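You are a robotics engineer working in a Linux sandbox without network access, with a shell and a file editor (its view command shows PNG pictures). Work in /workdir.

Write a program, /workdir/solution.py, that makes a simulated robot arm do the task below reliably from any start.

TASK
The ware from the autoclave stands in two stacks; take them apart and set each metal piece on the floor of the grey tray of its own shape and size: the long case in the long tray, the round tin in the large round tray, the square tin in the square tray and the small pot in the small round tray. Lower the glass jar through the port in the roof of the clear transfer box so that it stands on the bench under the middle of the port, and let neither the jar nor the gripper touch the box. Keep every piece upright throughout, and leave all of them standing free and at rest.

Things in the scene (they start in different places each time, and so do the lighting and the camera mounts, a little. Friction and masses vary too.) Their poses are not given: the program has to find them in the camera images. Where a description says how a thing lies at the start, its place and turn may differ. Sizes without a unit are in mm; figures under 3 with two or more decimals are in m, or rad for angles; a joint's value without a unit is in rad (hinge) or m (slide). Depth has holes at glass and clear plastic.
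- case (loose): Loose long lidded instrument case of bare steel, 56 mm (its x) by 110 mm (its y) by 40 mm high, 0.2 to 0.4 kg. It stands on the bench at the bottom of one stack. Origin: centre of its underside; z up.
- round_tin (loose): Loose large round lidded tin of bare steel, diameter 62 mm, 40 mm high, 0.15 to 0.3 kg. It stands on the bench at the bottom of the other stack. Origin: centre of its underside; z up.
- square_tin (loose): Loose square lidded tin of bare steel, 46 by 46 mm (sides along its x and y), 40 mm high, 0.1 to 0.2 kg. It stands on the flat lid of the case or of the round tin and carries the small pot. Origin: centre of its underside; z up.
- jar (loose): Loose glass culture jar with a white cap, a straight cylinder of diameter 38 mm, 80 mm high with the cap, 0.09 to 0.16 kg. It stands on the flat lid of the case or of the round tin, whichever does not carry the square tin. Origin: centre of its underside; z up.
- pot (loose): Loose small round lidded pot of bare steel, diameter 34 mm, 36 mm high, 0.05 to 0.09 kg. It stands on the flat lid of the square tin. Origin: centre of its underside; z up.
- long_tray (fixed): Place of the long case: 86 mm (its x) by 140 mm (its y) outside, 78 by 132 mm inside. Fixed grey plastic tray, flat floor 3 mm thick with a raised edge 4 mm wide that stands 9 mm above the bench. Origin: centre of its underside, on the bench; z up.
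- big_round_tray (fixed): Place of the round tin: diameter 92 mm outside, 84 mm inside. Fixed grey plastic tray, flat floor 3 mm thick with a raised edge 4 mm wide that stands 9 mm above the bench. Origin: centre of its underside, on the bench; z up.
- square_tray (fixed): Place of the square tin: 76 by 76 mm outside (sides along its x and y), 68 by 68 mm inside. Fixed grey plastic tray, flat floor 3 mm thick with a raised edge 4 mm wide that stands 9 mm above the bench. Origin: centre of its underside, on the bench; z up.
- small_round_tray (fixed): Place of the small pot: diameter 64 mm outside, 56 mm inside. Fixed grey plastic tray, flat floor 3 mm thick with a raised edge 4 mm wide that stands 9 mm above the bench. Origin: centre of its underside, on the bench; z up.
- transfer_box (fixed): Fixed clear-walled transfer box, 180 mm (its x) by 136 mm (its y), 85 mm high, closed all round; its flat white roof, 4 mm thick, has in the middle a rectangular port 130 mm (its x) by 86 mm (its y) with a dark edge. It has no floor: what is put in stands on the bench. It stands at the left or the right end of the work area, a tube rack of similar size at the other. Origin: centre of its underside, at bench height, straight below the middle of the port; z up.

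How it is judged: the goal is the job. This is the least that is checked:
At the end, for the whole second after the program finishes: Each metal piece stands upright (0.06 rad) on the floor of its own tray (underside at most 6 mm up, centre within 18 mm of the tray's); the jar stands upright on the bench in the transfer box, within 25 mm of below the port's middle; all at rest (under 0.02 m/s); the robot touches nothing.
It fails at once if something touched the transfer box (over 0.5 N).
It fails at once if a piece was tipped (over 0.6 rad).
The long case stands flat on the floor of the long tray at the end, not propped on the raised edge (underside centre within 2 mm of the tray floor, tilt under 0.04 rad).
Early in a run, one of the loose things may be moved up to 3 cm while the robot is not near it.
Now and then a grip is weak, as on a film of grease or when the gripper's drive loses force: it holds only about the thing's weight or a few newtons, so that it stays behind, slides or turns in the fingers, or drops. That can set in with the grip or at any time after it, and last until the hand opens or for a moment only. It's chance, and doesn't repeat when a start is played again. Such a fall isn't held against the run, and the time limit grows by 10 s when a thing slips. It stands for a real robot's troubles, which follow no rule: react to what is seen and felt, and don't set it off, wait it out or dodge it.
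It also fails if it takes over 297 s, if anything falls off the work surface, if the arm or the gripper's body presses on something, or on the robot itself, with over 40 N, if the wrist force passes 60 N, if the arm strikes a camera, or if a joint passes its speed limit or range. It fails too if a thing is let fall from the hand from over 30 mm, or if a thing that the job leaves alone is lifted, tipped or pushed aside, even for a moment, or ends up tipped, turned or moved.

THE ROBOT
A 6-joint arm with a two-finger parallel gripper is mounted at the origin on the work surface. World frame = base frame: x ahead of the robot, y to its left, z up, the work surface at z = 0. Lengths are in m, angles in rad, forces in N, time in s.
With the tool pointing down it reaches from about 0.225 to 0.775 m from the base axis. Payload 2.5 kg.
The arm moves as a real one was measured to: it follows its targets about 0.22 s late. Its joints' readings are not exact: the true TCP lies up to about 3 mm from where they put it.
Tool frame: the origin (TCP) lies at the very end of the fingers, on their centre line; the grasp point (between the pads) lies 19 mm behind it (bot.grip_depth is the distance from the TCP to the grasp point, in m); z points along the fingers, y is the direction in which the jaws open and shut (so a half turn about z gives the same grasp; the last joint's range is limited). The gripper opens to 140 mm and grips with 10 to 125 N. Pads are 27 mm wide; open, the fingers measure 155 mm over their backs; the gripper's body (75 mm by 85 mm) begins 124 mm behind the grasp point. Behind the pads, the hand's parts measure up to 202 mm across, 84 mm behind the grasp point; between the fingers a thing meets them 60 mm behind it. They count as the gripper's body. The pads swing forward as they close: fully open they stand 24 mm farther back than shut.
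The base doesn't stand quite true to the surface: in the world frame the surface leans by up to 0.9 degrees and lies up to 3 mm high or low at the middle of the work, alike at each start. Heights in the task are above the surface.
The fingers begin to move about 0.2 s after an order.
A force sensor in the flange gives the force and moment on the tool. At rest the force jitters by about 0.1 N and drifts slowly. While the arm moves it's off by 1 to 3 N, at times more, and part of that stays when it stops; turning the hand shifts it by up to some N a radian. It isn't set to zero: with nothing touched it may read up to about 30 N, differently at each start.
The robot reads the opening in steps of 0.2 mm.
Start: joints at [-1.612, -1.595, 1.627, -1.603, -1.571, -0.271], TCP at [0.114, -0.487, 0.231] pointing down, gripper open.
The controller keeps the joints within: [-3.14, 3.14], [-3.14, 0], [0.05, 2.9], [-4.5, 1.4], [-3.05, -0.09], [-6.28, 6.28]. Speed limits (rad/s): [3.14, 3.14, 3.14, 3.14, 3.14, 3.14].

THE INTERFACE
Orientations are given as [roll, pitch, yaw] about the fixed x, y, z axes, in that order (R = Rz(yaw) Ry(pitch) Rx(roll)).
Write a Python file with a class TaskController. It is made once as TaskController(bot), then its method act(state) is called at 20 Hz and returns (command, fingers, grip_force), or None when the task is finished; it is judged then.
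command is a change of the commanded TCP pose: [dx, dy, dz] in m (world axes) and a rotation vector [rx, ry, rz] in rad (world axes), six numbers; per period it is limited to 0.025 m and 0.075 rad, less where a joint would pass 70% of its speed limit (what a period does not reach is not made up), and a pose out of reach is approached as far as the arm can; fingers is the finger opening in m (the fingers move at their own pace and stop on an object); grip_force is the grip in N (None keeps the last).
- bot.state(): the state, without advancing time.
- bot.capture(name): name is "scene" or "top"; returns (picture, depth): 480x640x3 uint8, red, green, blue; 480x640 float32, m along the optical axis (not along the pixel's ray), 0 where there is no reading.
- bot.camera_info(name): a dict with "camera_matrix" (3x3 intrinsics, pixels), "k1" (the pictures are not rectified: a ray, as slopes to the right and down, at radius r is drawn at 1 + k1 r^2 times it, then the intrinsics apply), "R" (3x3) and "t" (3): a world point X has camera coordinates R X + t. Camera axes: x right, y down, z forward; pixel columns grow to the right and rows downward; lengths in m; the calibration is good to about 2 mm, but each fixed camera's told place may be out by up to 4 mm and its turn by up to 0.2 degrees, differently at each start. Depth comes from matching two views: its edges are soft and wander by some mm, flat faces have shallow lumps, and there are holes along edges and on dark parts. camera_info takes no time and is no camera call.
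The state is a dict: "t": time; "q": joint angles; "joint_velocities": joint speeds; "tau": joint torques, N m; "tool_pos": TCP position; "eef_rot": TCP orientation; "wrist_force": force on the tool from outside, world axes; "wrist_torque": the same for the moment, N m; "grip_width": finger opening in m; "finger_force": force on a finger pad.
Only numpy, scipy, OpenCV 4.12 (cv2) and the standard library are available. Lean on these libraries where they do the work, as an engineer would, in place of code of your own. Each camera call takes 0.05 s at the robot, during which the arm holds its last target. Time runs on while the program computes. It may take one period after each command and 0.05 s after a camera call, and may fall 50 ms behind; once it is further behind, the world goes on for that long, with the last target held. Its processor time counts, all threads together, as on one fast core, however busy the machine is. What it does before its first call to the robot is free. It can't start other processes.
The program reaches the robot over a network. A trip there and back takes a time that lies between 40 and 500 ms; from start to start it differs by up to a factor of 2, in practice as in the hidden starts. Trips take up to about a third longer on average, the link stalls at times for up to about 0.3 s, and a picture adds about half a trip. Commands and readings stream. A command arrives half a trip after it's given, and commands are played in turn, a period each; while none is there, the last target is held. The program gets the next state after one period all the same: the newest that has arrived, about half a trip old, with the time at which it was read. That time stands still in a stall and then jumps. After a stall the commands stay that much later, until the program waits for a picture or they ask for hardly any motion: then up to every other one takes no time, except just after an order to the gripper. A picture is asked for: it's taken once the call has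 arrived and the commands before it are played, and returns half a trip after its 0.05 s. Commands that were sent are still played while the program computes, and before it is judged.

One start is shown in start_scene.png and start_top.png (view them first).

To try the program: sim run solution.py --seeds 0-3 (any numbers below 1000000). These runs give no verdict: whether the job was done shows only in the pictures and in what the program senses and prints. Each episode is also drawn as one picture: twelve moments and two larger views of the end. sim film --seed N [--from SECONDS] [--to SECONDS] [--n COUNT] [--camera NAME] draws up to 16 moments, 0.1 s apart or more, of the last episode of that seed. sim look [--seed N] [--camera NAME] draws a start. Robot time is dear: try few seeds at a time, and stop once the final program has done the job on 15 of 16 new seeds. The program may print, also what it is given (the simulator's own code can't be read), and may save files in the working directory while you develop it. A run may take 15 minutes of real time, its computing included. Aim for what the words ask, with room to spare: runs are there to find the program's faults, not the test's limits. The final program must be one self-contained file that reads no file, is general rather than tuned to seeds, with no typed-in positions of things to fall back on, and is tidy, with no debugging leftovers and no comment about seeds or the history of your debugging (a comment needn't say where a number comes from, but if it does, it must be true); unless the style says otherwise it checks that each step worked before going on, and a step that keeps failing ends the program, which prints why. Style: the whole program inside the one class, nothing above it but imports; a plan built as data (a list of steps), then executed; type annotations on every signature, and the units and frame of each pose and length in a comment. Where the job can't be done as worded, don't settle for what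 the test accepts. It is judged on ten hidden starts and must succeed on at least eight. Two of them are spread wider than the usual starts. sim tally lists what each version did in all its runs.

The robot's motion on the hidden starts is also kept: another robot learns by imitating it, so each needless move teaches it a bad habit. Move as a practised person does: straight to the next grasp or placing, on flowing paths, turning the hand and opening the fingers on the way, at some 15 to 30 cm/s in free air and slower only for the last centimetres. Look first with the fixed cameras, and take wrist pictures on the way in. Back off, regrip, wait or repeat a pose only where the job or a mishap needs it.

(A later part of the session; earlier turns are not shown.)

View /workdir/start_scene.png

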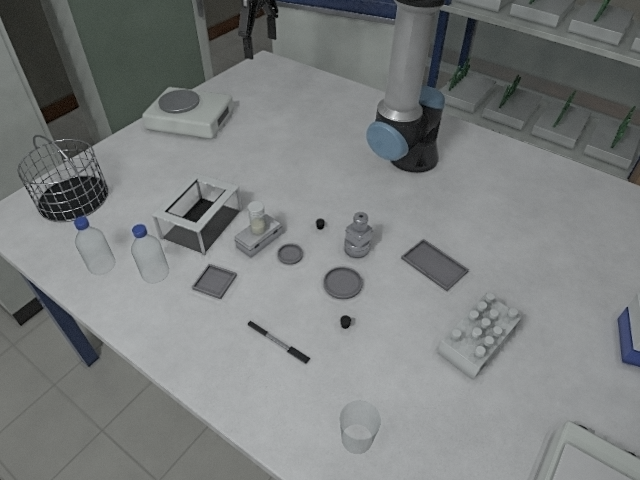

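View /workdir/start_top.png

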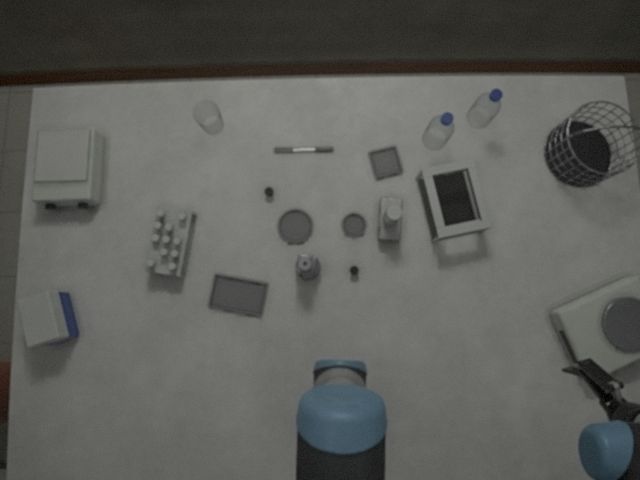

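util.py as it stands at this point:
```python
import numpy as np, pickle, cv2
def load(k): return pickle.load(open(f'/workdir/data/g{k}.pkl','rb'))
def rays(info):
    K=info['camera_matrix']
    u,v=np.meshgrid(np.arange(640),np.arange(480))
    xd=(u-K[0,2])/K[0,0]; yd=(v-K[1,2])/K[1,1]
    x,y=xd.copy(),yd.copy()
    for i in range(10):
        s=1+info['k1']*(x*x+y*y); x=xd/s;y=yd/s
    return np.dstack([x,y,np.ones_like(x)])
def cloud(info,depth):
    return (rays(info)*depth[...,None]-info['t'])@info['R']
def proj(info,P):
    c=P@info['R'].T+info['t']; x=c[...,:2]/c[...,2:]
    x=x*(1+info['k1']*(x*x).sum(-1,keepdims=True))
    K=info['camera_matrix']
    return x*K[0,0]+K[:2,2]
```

```bash
cd /workdir; cat > head.py <<'E'
from __future__ import annotations

from collections import deque
from typing import Any, Generator, NamedTuple

import cv2
import numpy as np
from scipy import ndimage, signal
from scipy.spatial import ConvexHull
from scipy.spatial.transform import Rotation


class TaskController:
    """Takes two stacks of ware apart: the metal pieces into their trays, the jar into the box.

    Units are m, rad, s and N. Unless a comment says otherwise, positions are in the bench frame:
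    the world frame leaned and lifted so that the bench top is z = 0. A pose is [x, y, z, yaw].
    A thing's pose is that of the centre of its underside. The hand's pose is that of the TCP,
    fingers pointing down, with the jaws closing along the pose's y axis.
    """

    class Shape(NamedTuple):
        """An upright prism; lengths in m in its own frame."""
        size_x: float
        size_y: float
        height: float
        is_round: bool = False
        rim: float = 0.0  # width of a tray's edge or of the roof around the port, m

    class View(NamedTuple):
        """One picture, with its camera's pose in the bench frame."""
        matrix: np.ndarray    # intrinsics, pixels
        k1: float             # radial distortion
        rotation: np.ndarray  # bench axes to camera axes
        eye: np.ndarray       # camera centre, m, bench frame
        grey: np.ndarray      # log brightness
        gradient: np.ndarray  # of the log brightness, per pixel, along columns and rows
        cloud: np.ndarray     # each pixel's point, m, bench frame; NaN where depth has a hole

    class StepFailed(Exception):
        """A step did not have the result it should have."""

    SHAPES = {
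        "jar": Shape(0.038, 0.038, 0.080, True),
        "pot": Shape(0.034, 0.034, 0.036, True),
        "square_tin": Shape(0.046, 0.046, 0.040),
        "round_tin": Shape(0.062, 0.062, 0.040, True),
        "case": Shape(0.056, 0.110, 0.040),
        "long_tray": Shape(0.086, 0.140, 0.009, False, 0.004),
        "big_round_tray": Shape(0.092, 0.092, 0.009, True, 0.004),
        "square_tray": Shape(0.076, 0.076, 0.009, False, 0.004),
        "small_round_tray": Shape(0.064, 0.064, 0.009, True, 0.004),
        "transfer_box": Shape(0.180, 0.136, 0.085, False, 0.025),
    }
    PLACES = {"jar": "transfer_box", "pot": "small_round_tray", "square_tin": "square_tray",
              "round_tin": "big_round_tray", "case": "long_tray"}
    TRAYS = ("long_tray", "big_round_tray", "square_tray", "small_round_tray")
    CAMERAS = ("top", "scene")
    TRAY_FLOOR = 0.003      # m above the bench
    REACH = (0.225, 0.775)  # m from the base axis
    CELL = 0.0025           # m, side of a cell of the maps of the bench

E
cat > percep.py <<'E'
    # ---------------------------------------------------------------- geometry

    @staticmethod
    def turn(yaw: float) -> np.ndarray:
        """The 2x2 matrix of a turn by yaw (rad)."""
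        return np.array([[np.cos(yaw), -np.sin(yaw)], [np.sin(yaw), np.cos(yaw)]])

    @staticmethod
    def symmetry(shape: Shape) -> float:
        """The least turn (rad) that maps a rectangular shape onto itself."""
        return np.pi / 2 if shape.size_x == shape.size_y else np.pi

    def outside(self, shape: Shape, pose: np.ndarray, xy: np.ndarray) -> np.ndarray:
        """How far (m) bench points xy lie outside the shape's footprint; negative inside."""
        local = (xy - pose[:2]) @ self.turn(pose[3])
        if shape.is_round:
            return np.linalg.norm(local, axis=-1) - shape.size_x / 2
        return np.maximum(abs(local[..., 0]) - shape.size_x / 2,
                          abs(local[..., 1]) - shape.size_y / 2)

    def outline(self, shape: Shape, yaw: float, inset: float = 0.0) -> tuple[np.ndarray, np.ndarray]:
        """Points (m from the centre, bench axes) along the footprint's edge, and their normals."""
        spacing = 0.004  # m
        half = np.array([shape.size_x, shape.size_y]) / 2 - inset
        if shape.is_round:
            angles = np.linspace(0, 2 * np.pi, int(2 * np.pi * half[0] / spacing), endpoint=False)
            normals = np.c_[np.cos(angles), np.sin(angles)]
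            return normals * half[0], normals
        points, normals = [], []
        for normal in np.array([[1, 0], [0, 1], [-1, 0], [0, -1]]):
            along = normal[::-1]
            length = abs(along @ half) - spacing
            steps = np.linspace(-length, length, int(2 * length / spacing) + 1)
            points.append(normal * half + np.outer(steps, along))
            normals.append(np.tile(normal, (len(steps), 1)))
        return np.vstack(points) @ self.turn(yaw).T, np.vstack(normals) @ self.turn(yaw).T

    def patch(self, centre: np.ndarray, half: float) -> np.ndarray:
        """A square grid of bench points (m) reaching half (m) to each side of centre."""
        count = int(np.ceil(half / self.CELL))
        steps = np.arange(-count, count + 1) * self.CELL
        return np.stack(np.meshgrid(centre[0] + steps, centre[1] + steps, indexing="ij"), axis=-1)

    @staticmethod
    def at_height(xy: np.ndarray, z: float) -> np.ndarray:
        """Bench points xy (m) lifted to height z (m)."""
        return np.concatenate([xy, np.full_like(xy[..., :1], z)], axis=-1)

    # ---------------------------------------------------------------- cameras

    def make_view(self, name: str, picture: np.ndarray, depth: np.ndarray) -> View:
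        """Prepare a camera's picture and depth (m along its axis) for the searches."""
        info = self.bot.camera_info(name)
        matrix, k1 = np.asarray(info["camera_matrix"], float), float(info["k1"])
        if name not in self.rays:
            slope_x, slope_y = cv2.initInverseRectificationMap(
                matrix, np.array([k1, 0, 0, 0]), np.eye(3), np.eye(3), depth.shape[::-1], cv2.CV_32F)
            self.rays[name] = np.dstack([slope_x, slope_y, np.ones_like(slope_x)])
            self.mounts[name] = (np.asarray(info["R"]), -np.asarray(info["R"]).T @ info["t"])
        rotation, eye = self.mounts[name]
        points = self.rays[name] * np.where(depth > 0, depth, np.nan)[..., None]
        cloud = cv2.transform(points.astype(np.float32), np.c_[rotation.T, eye])
        grey = np.log(cv2.cvtColor(picture.astype(np.float32), cv2.COLOR_RGB2GRAY) + 10)
        gradient = np.dstack([cv2.Sobel(grey, -1, 1, 0), cv2.Sobel(grey, -1, 0, 1)]) / 8
        return self.View(matrix, k1, rotation, eye, grey, gradient, cloud)

    @staticmethod
    def project(view: View, points: np.ndarray) -> np.ndarray:
        """Pixel (column, row) of each bench point (m)."""
        local = (points - view.eye) @ view.rotation.T
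        slopes = local[..., :2] / local[..., 2:]
        slopes *= 1 + view.k1 * (slopes[..., :1] ** 2 + slopes[..., 1:] ** 2)
        return (slopes * np.diag(view.matrix)[:2] + view.matrix[:2, 2]).astype(np.float32)

    @staticmethod
    def heights_at(view: View, pixels: np.ndarray) -> np.ndarray:
        """Height (m above the bench) of what a 2-D array of pixels shows; NaN if unknown."""
        return cv2.remap(view.cloud[..., 2], pixels, None, cv2.INTER_NEAREST, borderValue=np.nan)

    def bench_plane(self, view: View) -> np.ndarray:
        """The bench as z = a x + b y + c (m) in the view's frame, fitted over the work area."""
        points = view.cloud[::3, ::3].reshape(-1, 3).astype(float)
        radius = np.hypot(points[:, 0], points[:, 1])
        points = points[(radius > self.REACH[0]) & (radius < self.REACH[1]) & (points[:, 0] > 0.15)]
        design, plane = np.c_[points[:, :2], np.ones(len(points))], np.zeros(3)
        for band in (0.025, 0.010, 0.006, 0.006):  # m
            near = abs(design @ plane - points[:, 2]) < band
            plane = np.linalg.lstsq(design[near], points[near, 2], rcond=None)[0]
        return plane

    def plane_frame(self, plane: np.ndarray) -> tuple[np.ndarray, np.ndarray]:
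        """Axes (columns) and origin (m) of the frame whose z = 0 is the plane z = a x + b y + c."""
        axes = Rotation.from_rotvec([plane[1], -plane[0], 0.0]).as_matrix()
        return axes, np.array([0.0, 0.0, plane[2]])

    def remount(self, name: str, axes: np.ndarray, origin: np.ndarray) -> None:
        """Express a camera's pose in the frame with these axes and origin (m, its present frame)."""
        rotation, eye = self.mounts[name]
        self.mounts[name] = (rotation @ axes, axes.T @ (eye - origin))

    # ---------------------------------------------------------------- finding things

    def trial_yaws(self, shape: Shape) -> np.ndarray:
        """The yaws (rad) that a coarse search tries."""
        return np.zeros(1) if shape.is_round else np.arange(0, self.symmetry(shape), np.pi / 24)

    def match_lid(self, views: list[View], shape: Shape, base: float,
                  grid: np.ndarray, allowed: np.ndarray) -> tuple[np.ndarray, float]:
        """Find, in depth, the top face of a shape whose underside is at height base (m).

        The search covers the allowed cells of grid (bench points, m). The score is near 1 for a
        face in full view with free space around it, and near 0 for a hidden or absent one.
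        """
        top = base + shape.height
        solid = np.zeros(grid.shape[:2], np.float32)
        for view in views:
            above = self.heights_at(view, self.project(view, self.at_height(grid, top))) - top
            solid += ((abs(above) < 0.009).astype(np.float32) - (above < -0.012)) / len(views)
        around = self.patch(np.zeros(2), np.hypot(shape.size_x, shape.size_y) / 2 + 0.02)
        best = (np.zeros(4), -np.inf)
        for yaw in self.trial_yaws(shape):
            distance = self.outside(shape, np.array([0, 0, 0, yaw]), around)
            face = (distance < 0) & (distance > -(shape.rim or np.inf))
            ring = ~face & (distance < 0.012) & (distance > -shape.rim - 0.012)
            kernel = (face / face.sum() - ring / ring.sum()) / 2
            score = np.where(allowed, cv2.filter2D(solid, -1, kernel.astype(np.float32)), -np.inf)
            cell = np.unravel_index(score.argmax(), score.shape)
            if score[cell] > best[1]:
                best = (np.array([*grid[cell], base, yaw]), float(score[cell]))
        return best

    def match_tray(self, slopes: np.ndarray, shape: Shape, allowed: np.ndarray) -> tuple[np.ndarray, float]:
        """Find a tray as an outline that is darker inside than outside, in a map of edge slopes."""
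        half = int(np.hypot(shape.size_x, shape.size_y) / 2 / self.CELL) + 2
        best = (np.zeros(4), -np.inf)
        for yaw in self.trial_yaws(shape):
            points, normals = self.outline(shape, yaw)
            cells = np.rint(points / self.CELL).astype(int) + half
            kernel = np.zeros((2 * half + 1, 2 * half + 1, 2), np.float32)
            np.add.at(kernel, tuple(cells.T), normals / len(points))
            score = sum(cv2.filter2D(slopes[..., i], -1, kernel[..., i]) for i in range(2))
            cell = np.unravel_index(np.where(allowed, score, -np.inf).argmax(), score.shape)
            if score[cell] > best[1]:
                best = (np.array([*self.grid[cell], 0.0, yaw]), float(score[cell]))
        return best

    def flat_edges(self, views: list[View]) -> np.ndarray:
        """A map of the direction of rising brightness on what lies flat on the bench."""
        slopes = np.zeros(self.grid.shape, np.float32)
        for view in views:
            pixels = self.project(view, self.at_height(self.grid, 0.005))
            grey = cv2.GaussianBlur(cv2.remap(view.grey, pixels, None, cv2.INTER_LINEAR), (0, 0), 1)
            slope = np.dstack(np.gradient(grey))
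            flat = cv2.medianBlur((self.heights_at(view, pixels) < 0.016).astype(np.uint8), 3)
            slopes += slope * (flat / (np.linalg.norm(slope, axis=-1) + 0.03))[..., None]
        return slopes / len(views)

    def wireframe(self, shape: Shape, pose: np.ndarray, eye: np.ndarray) -> tuple[np.ndarray, np.ndarray]:
        """Points (m, bench frame) and directions of the shape's edges that face a camera at eye."""
        top = pose[2] + shape.height
        to_eye = eye[:2] - pose[:2]
        edge, normals = self.outline(shape, pose[3])
        facing = np.sum(normals * (to_eye - edge), axis=1) > 0
        loops = [(edge, normals, top)]
        if shape.rim:
            loops.append((*self.outline(shape, pose[3], shape.rim), top))
        if shape.rim < 0.01:
            loops.append((edge[facing], normals[facing], pose[2]))
        points = [self.at_height(xy + pose[:2], z) for xy, _, z in loops]
        directions = [self.at_height(normal[:, ::-1] * [-1.0, 1.0], 0.0) for _, normal, _ in loops]
        if not shape.rim:
            if shape.is_round:
                side = to_eye[::-1] * [-1, 1] / np.linalg.norm(to_eye) * shape.size_x / 2
                uprights = np.array([side, -side])
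            else:
                signs = np.array([[1, 1], [1, -1], [-1, 1], [-1, -1]])
                corners = signs * [shape.size_x, shape.size_y] / 2 @ self.turn(pose[3]).T
                uprights = corners[np.argsort(corners @ to_eye)[1:]]
            steepness = np.linalg.norm(to_eye) / np.linalg.norm(eye - pose[:3])
            for z in np.linspace(pose[2], top, int(shape.height * steepness / 0.004) + 2)[1:-1]:
                points.append(self.at_height(uprights + pose[:2], z))
                directions.append(np.tile([0.0, 0.0, 1.0], (len(uprights), 1)))
        return np.vstack(points), np.vstack(directions)

    def edge_support(self, view: View, shape: Shape, pose: np.ndarray, shifts: np.ndarray) -> np.ndarray:
        """How well the picture's edges follow the wireframe, for each shift (m, xy) of the pose."""
        points, directions = self.wireframe(shape, pose, view.eye)
        pixels = self.project(view, points)
        in_sight = ~(self.heights_at(view, pixels[None])[0] > points[:, 2] + 0.025)
        step = 0.002  # m
        along = self.project(view, points + step * directions) - pixels
        along /= np.linalg.norm(along, axis=1, keepdims=True) + 1e-9
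        centre = points.mean(axis=0)
        per_metre = (self.project(view, centre + step * np.eye(3)[:2]) - self.project(view, centre)) / step
        moved = pixels + (shifts @ per_metre).astype(np.float32)[:, None]
        slope = cv2.remap(view.gradient, moved, None, cv2.INTER_LINEAR)
        across = abs(slope[..., 0] * along[:, 1] - slope[..., 1] * along[:, 0])
        lengthwise = abs(slope[..., 0] * along[:, 0] + slope[..., 1] * along[:, 1])
        return np.sqrt(np.maximum(across - lengthwise, 0)) @ in_sight / len(points)

    def fit_edges(self, views: list[View], shape: Shape, pose: np.ndarray, spread: float = 0.14) -> np.ndarray:
        """Refine a coarse pose on the pictures' edges; spread (rad) is the doubt about its yaw."""
        for stride, count, yaw_stride, yaw_range in ((0.0015, 6, 0.045, spread), (0.0005, 3, 0.009, 0.04)):
            steps = np.arange(-count, count + 1) * stride
            shifts = np.stack(np.meshgrid(steps, steps), axis=-1).reshape(-1, 2)
            turns = np.zeros(1) if shape.is_round else np.arange(-yaw_range, yaw_range + 1e-3, yaw_stride)
            support = np.array([sum(self.edge_support(view, shape, pose + [0, 0, 0, turn], shifts)
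                                    for view in views) for turn in turns])
            i, j = np.unravel_index(support.argmax(), support.shape)
            pose = pose + [*shifts[j], 0.0, turns[i]]
        return pose

E
cat > survey.py <<'E'
    def find_fixtures(self, views: list[View]) -> None:
        """Find the transfer box and the trays, to within a few mm."""
        box = self.SHAPES["transfer_box"]
        self.poses["transfer_box"], score = self.match_lid(views[:1], box, 0.0, self.grid, self.reachable)
        self.scores["transfer_box"]=score
        if score < 0.4:
            raise self.StepFailed("the transfer box is not to be seen")
        allowed = self.reachable & (self.outside(box, self.poses["transfer_box"], self.grid) > 0.02)
        slopes = self.flat_edges(views)
        for name in self.TRAYS:
            self.poses[name], score = self.match_tray(slopes, self.SHAPES[name], allowed)
            self.scores[name]=score
            if score < 0.25:
                raise self.StepFailed(f"the {name} is not to be seen")
            allowed &= self.outside(self.SHAPES[name], self.poses[name], self.grid) > 0.02

    def calibrate(self, shots: dict[str, tuple[np.ndarray, np.ndarray]]) -> list[View]:
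        """Set up the bench frame, and make both cameras agree on it and on the fixtures in it."""
        planes = []
        for name, shot in shots.items():
            planes.append(self.bench_plane(self.make_view(name, *shot)))
            self.remount(name, *self.plane_frame(planes[-1]))
        self.bench_axes, self.bench_origin = self.plane_frame(np.mean(planes, axis=0))
        views = [self.make_view(name, *shot) for name, shot in shots.items()]
        self.find_fixtures(views)
        seen = np.array([[self.fit_edges([view], self.SHAPES[name], self.poses[name])[:2]
                          for name in self.TRAYS] for view in views])
        self.seen=seen
        errors = np.median(seen - seen.mean(axis=0), axis=1)
        for name, error in zip(shots, errors):
            self.remount(name, np.eye(3), np.array([*error, 0.0]))
        views = [self.make_view(name, *shot) for name, shot in shots.items()]
        for name in (*self.TRAYS, "transfer_box"):
            self.poses[name] = self.fit_edges(views, self.SHAPES[name], self.poses[name])
        return views

    def glassiness(self, views: list[View], pose: np.ndarray) -> float:
        """The share of depth holes along the axis of a jar that would stand at pose."""
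        axis = pose[:3] + np.outer(np.linspace(0.0, 0.045, 12), [0, 0, 1])
        return float(np.mean([np.isnan(self.heights_at(view, self.project(view, axis[None])))
                              for view in views]))

    def find_stacks(self, views: list[View]) -> None:
        """Find the two stacks by their tops, then work out what stands on what."""
        jar, lid = self.SHAPES["jar"], self.SHAPES["case"].height
        allowed, tops = self.reachable.copy(), []
        for _ in range(2):
            pose, score = self.match_lid(views, jar, lid - 0.003, self.grid, allowed)
            self.scores["top%d"%_]=score
            if score < 0.3:
                raise self.StepFailed("two stacks are not to be seen")
            allowed &= self.outside(jar, pose, self.grid) > 0.025
            tops.append(pose)
        self.scores['g0'],self.scores['g1']=[self.glassiness(views,t) for t in tops]
        if self.glassiness(views, tops[0]) < self.glassiness(views, tops[1]):
            tops.reverse()
        fits = {(name, i): self.match_near(views, name, 0.0, top[:2], 0.03)
                for name in ("case", "round_tin") for i, top in enumerate(tops)}
        for k in fits: self.scores[k[0][0]+str(k[1])]=fits[k][1]
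        jar_on_case = (fits["case", 0][1] + fits["round_tin", 1][1]
                       > fits["case", 1][1] + fits["round_tin", 0][1])
        under_jar, under_square = ("case", "round_tin") if jar_on_case else ("round_tin", "case")
        self.supports = {"pot": "square_tin", "square_tin": under_square, "jar": under_jar}
        for name, base, top in (("jar", lid, tops[0]), (under_jar, 0.0, tops[0]), ("pot", 2 * lid, tops[1]),
                                ("square_tin", lid, tops[1]), (under_square, 0.0, tops[1])):
            pose, _ = self.match_near(views, name, base, top[:2], 0.03)
            self.coarse[name]=pose
            self.poses[name] = self.fit_edges(views, self.SHAPES[name], pose, self.yaw_doubt(name))

    def yaw_doubt(self, name: str) -> float:
        """How far (rad) the yaw found in depth may be out: soft edges round a small square off."""
        return np.pi / 4 if name == "square_tin" else 0.18

    def match_near(self, views: list[View], name: str, base: float,
                   centre: np.ndarray, radius: float) -> tuple[np.ndarray, float]:
        """Match a piece standing at height base (m) within radius (m) of the bench point centre."""
        shape = self.SHAPES[name]
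        grid = self.patch(centre, radius + shape.size_y / 2 + 0.025)
        return self.match_lid(views, shape, base, grid, np.linalg.norm(grid - centre, axis=-1) <= radius)

E
cat > init_t.py <<'E'
    def __init__(self, bot: Any) -> None:
        self.bot = bot
        self.rays={};self.mounts={};self.poses={};self.scores={};self.coarse={}
        xs, ys = np.arange(0.1, 0.87, self.CELL), np.arange(-0.8, 0.8, self.CELL)
        self.grid = np.stack(np.meshgrid(xs, ys, indexing="ij"), axis=-1)
        radius = np.linalg.norm(self.grid, axis=-1)
        self.reachable = (radius > self.REACH[0]) & (radius < self.REACH[1]) & (self.grid[..., 0] > 0.18)

E
cat > t1.py <<'E'
from util import *
import time,sys
cv2.setNumThreads(1)
exec(''.join(open(f).read() for f in ('head.py','init_t.py','percep.py','survey.py')))
class Bot:
    def __init__(s,d): s.d=d
    def camera_info(s,n): return s.d[n]['info']
np.set_printoptions(suppress=True,linewidth=200,precision=1)
def crop(c,v,im,names,pad=40,sc=4):
    ctr=c.poses[names[0]][:3]+[0,0,0.04]
    u=c.project(v,ctr).astype(int); im=cv2.copyMakeBorder(im,99,99,99,99,0)
    a=cv2.resize(np.clip(im[u[1]+99-pad:u[1]+99+pad,u[0]+99-pad:u[0]+99+pad,::-1]*1.4,0,255).astype(np.uint8),None,fx=sc,fy=sc,interpolation=cv2.INTER_CUBIC)
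    for n in names:
        p,_=c.wireframe(c.SHAPES[n],c.poses[n],v.eye)
        for q in (c.project(v,p)-u+pad+0.5)*sc-0.5: cv2.circle(a,tuple(np.rint(q).astype(int).tolist()),1,(0,0,255) if n!='square_tin' else (0,200,0),-1)
    return a
if __name__=='__main__':
  rows=[]
  for k in range(20):
    d=load(k); c=TaskController(Bot(d)); t=time.process_time()
    shots={n:d[n]['caps'][0] for n in c.CAMERAS}
    views=c.calibrate(shots); t1=time.process_time(); c.find_stacks(views)
    print(k,'cpu %.2f %.2f'%(t1-t,time.process_time()-t1),{a[:7]:round(b,2) for a,b in c.scores.items()})
    print('   tray diff',((c.seen[0]-c.seen[1])*1000).ravel())
    s=''
    for n in c.PLACES:
        a,b=[c.fit_edges([v],c.SHAPES[n],c.coarse[n],c.yaw_doubt(n))-c.poses[n] for v in views]
        f=lambda a:(a*[1000,1000,0,57.3])[[0,1] if c.SHAPES[n].is_round else [0,1,3]]
        s+=f' {n[:3]} c{f(c.coarse[n]-c.poses[n])} t{f(a)} s{f(b)}'
    print('  ',s)
    uj,us=c.supports['jar'],c.supports['square_tin']
    rows.append(np.hstack([crop(c,v,shots[n][0],nm) for nm in ([uj,'jar'],[us,'square_tin','pot']) for v,n in zip(views,c.CAMERAS)]))
  for g in range(4): cv2.imwrite(f'pics/fit{g}.png',np.vstack(rows[g*5:g*5+5]))
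E
OMP_NUM_THREADS=1 OPENBLAS_NUM_THREADS=1 python3 t1.py
```

```text
0 cpu 1.93 0.42 {'transfe': 0.59, 'long_tr': 0.72, 'big_rou': 0.79, 'square_': 0.7, 'small_r': 0.77, 'top0': 0.59, 'top1': 0.56, 'g0': 0.0, 'g1': 0.5, 'c0': 0.62, 'c1': 0.36, 'r0': 0.55, 'r1': 0.41}
   tray diff [ 0.  -5.5  4.  -1.5  4.5 -1.   5.  -2.5]
    jar c[3. 4.] t[0. 0.] s[0. 0.] pot c[ 2. -1.] t[-1.5  1. ] s[ 0.5 -0.5] squ c[ 1.5 -0.5 -2.2] t[ 3.  -2.5  1.5] s[ 1.5  1.  -1. ] rou c[4.5 2. ] t[-4.  1.] s[0. 0.] cas c[ 1.5  1.  -0.3] t[-1.  0. -1.] s[1.  0.5 0. ]
1 cpu 1.78 0.40 {'transfe': 0.57, 'long_tr': 0.67, 'big_rou': 0.69, 'square_': 0.72, 'small_r': 0.74, 'top0': 0.65, 'top1': 0.47, 'g0': 0.5, 'g1': 0.0, 'c0': 0.61, 'c1': 0.33, 'r0': 0.47, 'r1': 0.44}
   tray diff [ 0.5  3.5 -4.5  7.5 -5.   6.  -9.   4. ]
    jar c[ 1.5 -1.5] t[ 0.5 -1. ] s[-0.5 -0.5] pot c[0.  7.5] t[-3.   2.5] s[1. 1.] squ c[3.  7.  3.5] t[ -1.    9.5 -12.4] s[-0.5 -0.5  0. ] rou c[3.5 3.5] t[-0.5  2.5] s[ 0.  -1.5] cas c[ 4.5  1.  -3.4] t[0.  1.  0.5] s[ 1.5 -0.5 -1. ]
2 cpu 1.72 0.43 {'transfe': 0.63, 'long_tr': 0.65, 'big_rou': 0.81, 'square_': 0.76, 'small_r': 0.81, 'top0': 0.59, 'top1': 0.58, 'g0': 0.5, 'g1': 0.0, 'c0': 0.34, 'c1': 0.54, 'r0': 0.51, 'r1': 0.51}
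   tray diff [ 6.5 -2.5  5.  -4.   6.  -5.   5.5 -3. ]
    jar c[-3.5  4. ] t[ 0.5 -0.5] s[-1.   0.5] pot c[-3.5 -1. ] t[-5.5  4.5] s[0.5 0. ] squ c[5.5 1.  9.1] t[-0.5 -8.  -0. ] s[-1.  -1.   3.1] rou c[ 4.5 -0.5] t[-2.5  1. ] s[1. 0.] cas c[-0.5  0.  -0.3] t[-1.  -0.5 -2.1] s[-5.5 -0.5 -0.5]
3 cpu 1.71 0.41 {'transfe': 0.63, 'long_tr': 0.72, 'big_rou': 0.83, 'square_': 0.75, 'small_r': 0.84, 'top0': 0.61, 'top1': 0.55, 'g0': 0.62, 'g1': 0.0, 'c0': 0.34, 'c1': 0.56, 'r0': 0.53, 'r1': 0.49}
   tray diff [-3.  -0.5 -6.  -1.  -6.   1.   0.   0. ]
    jar c[-1.   7.5] t[ 3.  -0.5] s[0. 0.] pot c[ 1.  -0.5] t[1.  2.5] s[0. 0.] squ c[2.  2.  1.4] t[-1.   0.  -5.2] s[3.  0.  4.6] rou c[3. 4.] t[-6.  2.] s[-0.5 -0.5] cas c[-1.   1.   2.8] t[0.  1.  0.5] s[ 0.  -0.5  0.5]
4 cpu 1.79 0.44 {'transfe': 0.59, 'long_tr': 0.62, 'big_rou': 0.74, 'square_': 0.61, 'small_r': 0.75, 'top0': 0.65, 'top1': 0.49, 'g0': 0.5, 'g1': 0.0, 'c0': 0.35, 'c1': 0.56, 'r0': 0.54, 'r1': 0.45}
   tray diff [-4.5 -2.  -7.  -3.5 -6.5 -2.5 -7.  -6. ]
    jar c[1.5 2.5] t[0.5 0. ] s[-1.5  0.5] pot c[2.  1.5] t[ 0.5 -0.5] s[0. 0.] squ c[-0.5 -1.   2.9] t[-1.5 -2.   6.7] s[0.5 1.5 2.1] rou c[6.5 4. ] t[-1.  0.] s[0.5 0.5] cas c[ 0.5 -0.5  0.2] t[ 4.  -5.  -2.1] s[ 2.   2.5 -1. ]
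5 cpu 1.80 0.40 {'transfe': 0.61, 'long_tr': 0.59, 'big_rou': 0.69, 'square_': 0.67, 'small_r': 0.66, 'top0': 0.57, 'top1': 0.54, 'g0': 0.5, 'g1': 0.0, 'c0': 0.33, 'c1': 0.49, 'r0': 0.53, 'r1': 0.49}
   tray diff [-8.  -4.  -3.5 -8.  -7.  -8.  -3.  -5.5]
    jar c[2.5 0.5] t[1.5 2. ] s[-2. -3.] pot c[2.  2.5] t[-0.5  1.5] s[-0.5 -1. ] squ c[9.5 8.  3.5] t[ 2.5 17.  22.7] s[ 0.5  1.  -4.6] rou c[2. 5.] t[-4.   4.5] s[-1.5 -2.5] cas c[ 2.   2.5 -2.3] t[ 0.   0.5 -1.5] s[-5.  -3.5  1.5]
6 cpu 1.80 0.42 {'transfe': 0.59, 'long_tr': 0.7, 'big_rou': 0.66, 'square_': 0.37, 'small_r': 0.38, 'top0': 0.65, 'top1': 0.55, 'g0': 0.79, 'g1': 0.0, 'c0': 0.67, 'c1': 0.33, 'r0': 0.55, 'r1': 0.41}
   tray diff [ -7.5  -4.5  -7.   -4.5  -9.5 -14.5  -4.   -1. ]
    jar c[ 1. -6.] t[0.5 0. ] s[-2.5 -2.5] pot c[ 2. -1.] t[ 5.  -4.5] s[-2.5 -1.5] squ c[7.  8.5 0.4] t[10.   3.  -3.1] s[0. 0. 0.] rou c[ 4.5 10. ] t[-4.5  5.5] s[-1.  0.] cas c[0.  0.5 5.4] t[0.5 1.5 1. ] s[-2.  -1.5  1. ]
7 cpu 1.85 0.43 {'transfe': 0.64, 'long_tr': 0.68, 'big_rou': 0.73, 'square_': 0.7, 'small_r': 0.75, 'top0': 0.6, 'top1': 0.56, 'g0': 0.5, 'g1': 0.0, 'c0': 0.61, 'c1': 0.33, 'r0': 0.57, 'r1': 0.4}
   tray diff [-4.5 -2.  -9.5 -4.  -4.  -1.  -6.  -0.5]
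    jar c[1. 4.] t[-1.5 -0.5] s[1.  1.5] pot c[-3.  -0.5] t[-1.5 -7. ] s[-0.5 -2. ] squ c[-1.   5.   2.4] t[0.5 0.  1. ] s[ 0.   5.  -5.2] rou c[3.5 5. ] t[-2.  1.] s[0.5 0.5] cas c[0.  2.5 4.9] t[-2.5  0.   2.1] s[2.  1.  0.5]
8 cpu 1.90 0.41 {'transfe': 0.62, 'long_tr': 0.59, 'big_rou': 0.74, 'square_': 0.65, 'small_r': 0.74, 'top0': 0.63, 'top1': 0.5, 'g0': 0.67, 'g1': 0.0, 'c0': 0.62, 'c1': 0.34, 'r0': 0.5, 'r1': 0.47}
   tray diff [-4.5 -1.5 -8.5 -4.5 -4.5 -4.5 -8.  -5. ]
    jar c[-2.5  6.5] t[1.5 1.5] s[-1.5 -1.5] pot c[2.5 1. ] t[4.5 0.5] s[-1. -1.] squ c[ 8.   5.5 -6.9] t[-2. 13. 15.] s[-1.   0.5 -1.5] rou c[8.5 4. ] t[1.  6.5] s[ 0. -1.] cas c[ 2.   6.  -1.8] t[-1.   1.5 -1. ] s[ 0.  -0.5  0. ]
9 cpu 1.69 0.38 {'transfe': 0.64, 'long_tr': 0.6, 'big_rou': 0.61, 'square_': 0.68, 'small_r': 0.76, 'top0': 0.58, 'top1': 0.57, 'g0': 0.0, 'g1': 0.58, 'c0': 0.65, 'c1': 0.32, 'r0': 0.5, 'r1': 0.43}
   tray diff [ 8.5 -5.5 11.  -5.5  3.5 -3.5  5.5  0. ]
    jar c[1.5 1.5] t[0.5 2.5] s[-3.5 -2.5] pot c[-1.5  2.5] t[ 4.5 -4. ] s[-1.  -2.5] squ c[-3.   4.5  3.5] t[-1.  -0.5 -4.1] s[-7.  -4.  -0.5] rou c[4.5 5. ] t[-0.5  8.5] s[0. 0.] cas c[ 0.  -1.   1.8] t[-2.   3.  -0.5] s[0.  0.5 0.5]
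10 cpu 1.69 0.38 {'transfe': 0.61, 'long_tr': 0.53, 'big_rou': 0.72, 'square_': 0.65, 'small_r': 0.73, 'top0': 0.55, 'top1': 0.51, 'g0': 0.67, 'g1': 0.0, 'c0': 0.66, 'c1': 0.38, 'r0': 0.61, 'r1': 0.42}
   tray diff [-4.  -5.  -2.  -5.  -2.5 -7.  -6.  -6. ]
    jar c[-0.5  8. ] t[0. 0.] s[0.  0.5] pot c[ 7. -4.] t[0. 1.] s[ 0.  -0.5] squ c[-0.5  0.   3.5] t[ 2.5 -1.5  7.2] s[0. 0. 0.] rou c[5.5 1.5] t[1.5 1. ] s[-0.5  0. ] cas c[3.  2.  0.7] t[-0.5  0.5  1.5] s[-2.5 -5.5  0. ]
11 cpu 1.88 0.40 {'transfe': 0.59, 'long_tr': 0.67, 'big_rou': 0.81, 'square_': 0.78, 'small_r': 0.82, 'top0': 0.56, 'top1': 0.53, 'g0': 0.0, 'g1': 0.54, 'c0': 0.61, 'c1': 0.32, 'r0': 0.5, 'r1': 0.43}
   tray diff [ 3.  -0.5  2.   0.   2.5 -0.5 -1.5 -0.5]
    jar c[3.5 1.5] t[-0.5  1. ] s[0. 0.] pot c[-3.5  2. ] t[0. 0.] s[-2.  1.] squ c[ 2.5 -0.5 -0.7] t[-2.   2.5 10.3] s[-3.   1.  -4.6] rou c[6.5 1.5] t[-1.5  0.5] s[1. 0.] cas c[1.5 2.5 0.7] t[0.  0.5 1. ] s[0.  0.  0.5]
12 cpu 1.77 0.42 {'transfe': 0.6, 'long_tr': 0.69, 'big_rou': 0.76, 'square_': 0.67, 'small_r': 0.79, 'top0': 0.6, 'top1': 0.54, 'g0': 0.79, 'g1': 0.0, 'c0': 0.62, 'c1': 0.34, 'r0': 0.58, 'r1': 0.42}
   tray diff [-11.   -1.   -6.5  -2.  -10.5  -4.5  -8.   -2.5]
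    jar c[0. 4.] t[ 3. -2.] s[-1.  0.] pot c[1.5 1. ] t[ 5.  -2.5] s[-1.5  0. ] squ c[ 2.   0.5 12.2] t[ 0.   1.  -1.5] s[ 0.   9.5 23.7] rou c[4. 2.] t[-1.5  0.5] s[ 0.5 -0.5] cas c[3.  1.5 1.3] t[-0.5 -2.  -0.5] s[1.5 1.  0.5]
13 cpu 1.89 0.42 {'transfe': 0.62, 'long_tr': 0.74, 'big_rou': 0.73, 'square_': 0.75, 'small_r': 0.81, 'top0': 0.63, 'top1': 0.47, 'g0': 0.5, 'g1': 0.0, 'c0': 0.59, 'c1': 0.35, 'r0': 0.48, 'r1': 0.37}
   tray diff [-1.   4.5 -3.5  5.  -1.   6.5 -1.5  1.5]
    jar c[3.5 2.5] t[-1.  -4.5] s[ 0.5 -0.5] pot c[0. 2.] t[-0.5 -3. ] s[-0.5  3. ] squ c[0.  0.5 2.4] t[-9.   7.  25.3] s[-1.5  0.  -4.6] rou c[3.5 5.5] t[-1. -1.] s[1. 1.] cas c[-2.5 -2.5  0.2] t[-1.  -7.  -2.1] s[ 0.5  1.  -1.5]
14 cpu 2.18 0.49 {'transfe': 0.63, 'long_tr': 0.7, 'big_rou': 0.7, 'square_': 0.7, 'small_r': 0.71, 'top0': 0.58, 'top1': 0.57, 'g0': 0.71, 'g1': 0.0, 'c0': 0.36, 'c1': 0.61, 'r0': 0.58, 'r1': 0.44}
   tray diff [-8.5 -0.5 -9.   1.  -9.  -3.  -9.  -1. ]
    jar c[-1.  3.] t[ 3.  -2.5] s[-1.  0.] pot c[-2.5 -4. ] t[2.5 0.5] s[-1.   0.5] squ c[-1.5  1.   4.5] t[-6.   0.5 -0.5] s[-0.5  0.  -0. ] rou c[3.5 5. ] t[-4.5  8.5] s[0.5 0. ] cas c[ 5.5 -1.5 -1.3] t[ 5.5  0.5 -1. ] s[ 0.  -0.5  0.5]
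15 cpu 2.06 0.54 {'transfe': 0.62, 'long_tr': 0.64, 'big_rou': 0.81, 'square_': 0.78, 'small_r': 0.82, 'top0': 0.6, 'top1': 0.6, 'g0': 0.5, 'g1': 0.0, 'c0': 0.36, 'c1': 0.52, 'r0': 0.46, 'r1': 0.4}
   tray diff [-2.   5.5 -3.5 -1.   1.   4.   2.   2. ]
    jar c[ 0.5 -2.5] t[ 0.  -2.5] s[0.5 1.5] pot c[-3.5 -2. ] t[1.5 0.5] s[-1.5  0. ] squ c[ 2.  -1.   5.5] t[1.5 0.5 0.5] s[-4.5  1.5 -3.1] rou c[3. 2.] t[ 1.5 -2.5] s[-3.  1.] cas c[ 1.5 -2.   2.8] t[-2. -7.  1.] s[-2.   2.  -3.1]
16 cpu 1.88 0.45 {'transfe': 0.63, 'long_tr': 0.56, 'big_rou': 0.67, 'square_': 0.64, 'small_r': 0.73, 'top0': 0.53, 'top1': 0.53, 'g0': 0.54, 'g1': 0.0, 'c0': 0.63, 'c1': 0.35, 'r0': 0.55, 'r1': 0.38}
   tray diff [-11.5   4.   -7.    4.  -11.    4.   -7.5   4.5]
    jar c[ 5.  -0.5] t[ 0.  -0.5] s[0.5 1. ] pot c[-3.5 -1.5] t[5.5 6.5] s[-2.5 -0.5] squ c[-1.   4.   7.1] t[  4.    4.5 -30.9] s[-4.5 -5.5  0.5] rou c[3. 7.] t[-0.5  5. ] s[-1.5 -1.5] cas c[ 1.5  2.  -0.3] t[0.5 0.  0. ] s[-0.5 -0.5  0. ]
17 cpu 1.82 0.45 {'transfe': 0.61, 'long_tr': 0.61, 'big_rou': 0.7, 'square_': 0.6, 'small_r': 0.74, 'top0': 0.65, 'top1': 0.62, 'g0': 0.58, 'g1': 0.0, 'c0': 0.34, 'c1': 0.57, 'r0': 0.45, 'r1': 0.48}
   tray diff [ -4.5 -10.5  -1.   -7.    0.   -2.5  -1.   -6.5]
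    jar c[-1.5  2. ] t[ 0.5 -0.5] s[0. 0.] pot c[0.  5.5] t[0.5 1. ] s[-0.5  0. ] squ c[ 0.   3.5 -6.3] t[-8.  -4.5  5.2] s[-4.  -5.  -2.6] rou c[1.5 0. ] t[-7.  5.] s[-0.5 -0.5] cas c[ 3.5  4.  -0.3] t[ 0.5 -0.5 -0.5] s[0. 0. 0.]
18 cpu 1.96 0.47 {'transfe': 0.61, 'long_tr': 0.7, 'big_rou': 0.76, 'square_': 0.73, 'small_r': 0.79, 'top0': 0.62, 'top1': 0.51, 'g0': 0.5, 'g1': 0.0, 'c0': 0.34, 'c1': 0.55, 'r0': 0.54, 'r1': 0.45}
   tray diff [-7.  -4.5 -2.5 -1.5 -2.5 -1.5 -2.5 -3. ]
    jar c[-2.  8.] t[ 1.  -0.5] s[-1.5 -1. ] pot c[ 3.5 -1.5] t[-0.5  1.5] s[ 0.5 -0.5] squ c[ 4.5  1.5 11.7] t[ 4.5  4.  14.4] s[-0.5 -0.5  0.5] rou c[6.5 3. ] t[-1.5  3. ] s[ 0. -1.] cas c[-2.  -0.5 -0.8] t[-4.5  1.   2.1] s[0.5 0.5 0.5]
19 cpu 1.85 0.43 {'transfe': 0.62, 'long_tr': 0.6, 'big_rou': 0.77, 'square_': 0.68, 'small_r': 0.8, 'top0': 0.61, 'top1': 0.6, 'g0': 0.67, 'g1': 0.0, 'c0': 0.65, 'c1': 0.34, 'r0': 0.54, 'r1': 0.42}
   tray diff [5.5 0.  5.5 4.  1.5 0.  6.  3. ]
    jar c[ 4.5 -2. ] t[-0.5 -0.5] s[0.5 0. ] pot c[3.  0.5] t[-0.5 -1. ] s[-0.5  0.5] squ c[ 4.  -2.5 -7.9] t[  3. -12.  18.] s[-1.   0.   0.5] rou c[3.5 3.5] t[ 0. -2.] s[0. 0.] cas c[ 4.5  0.  -0.8] t[ 1.  -1.5  0.5] s[ 3.   1.5 -0.5]
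```

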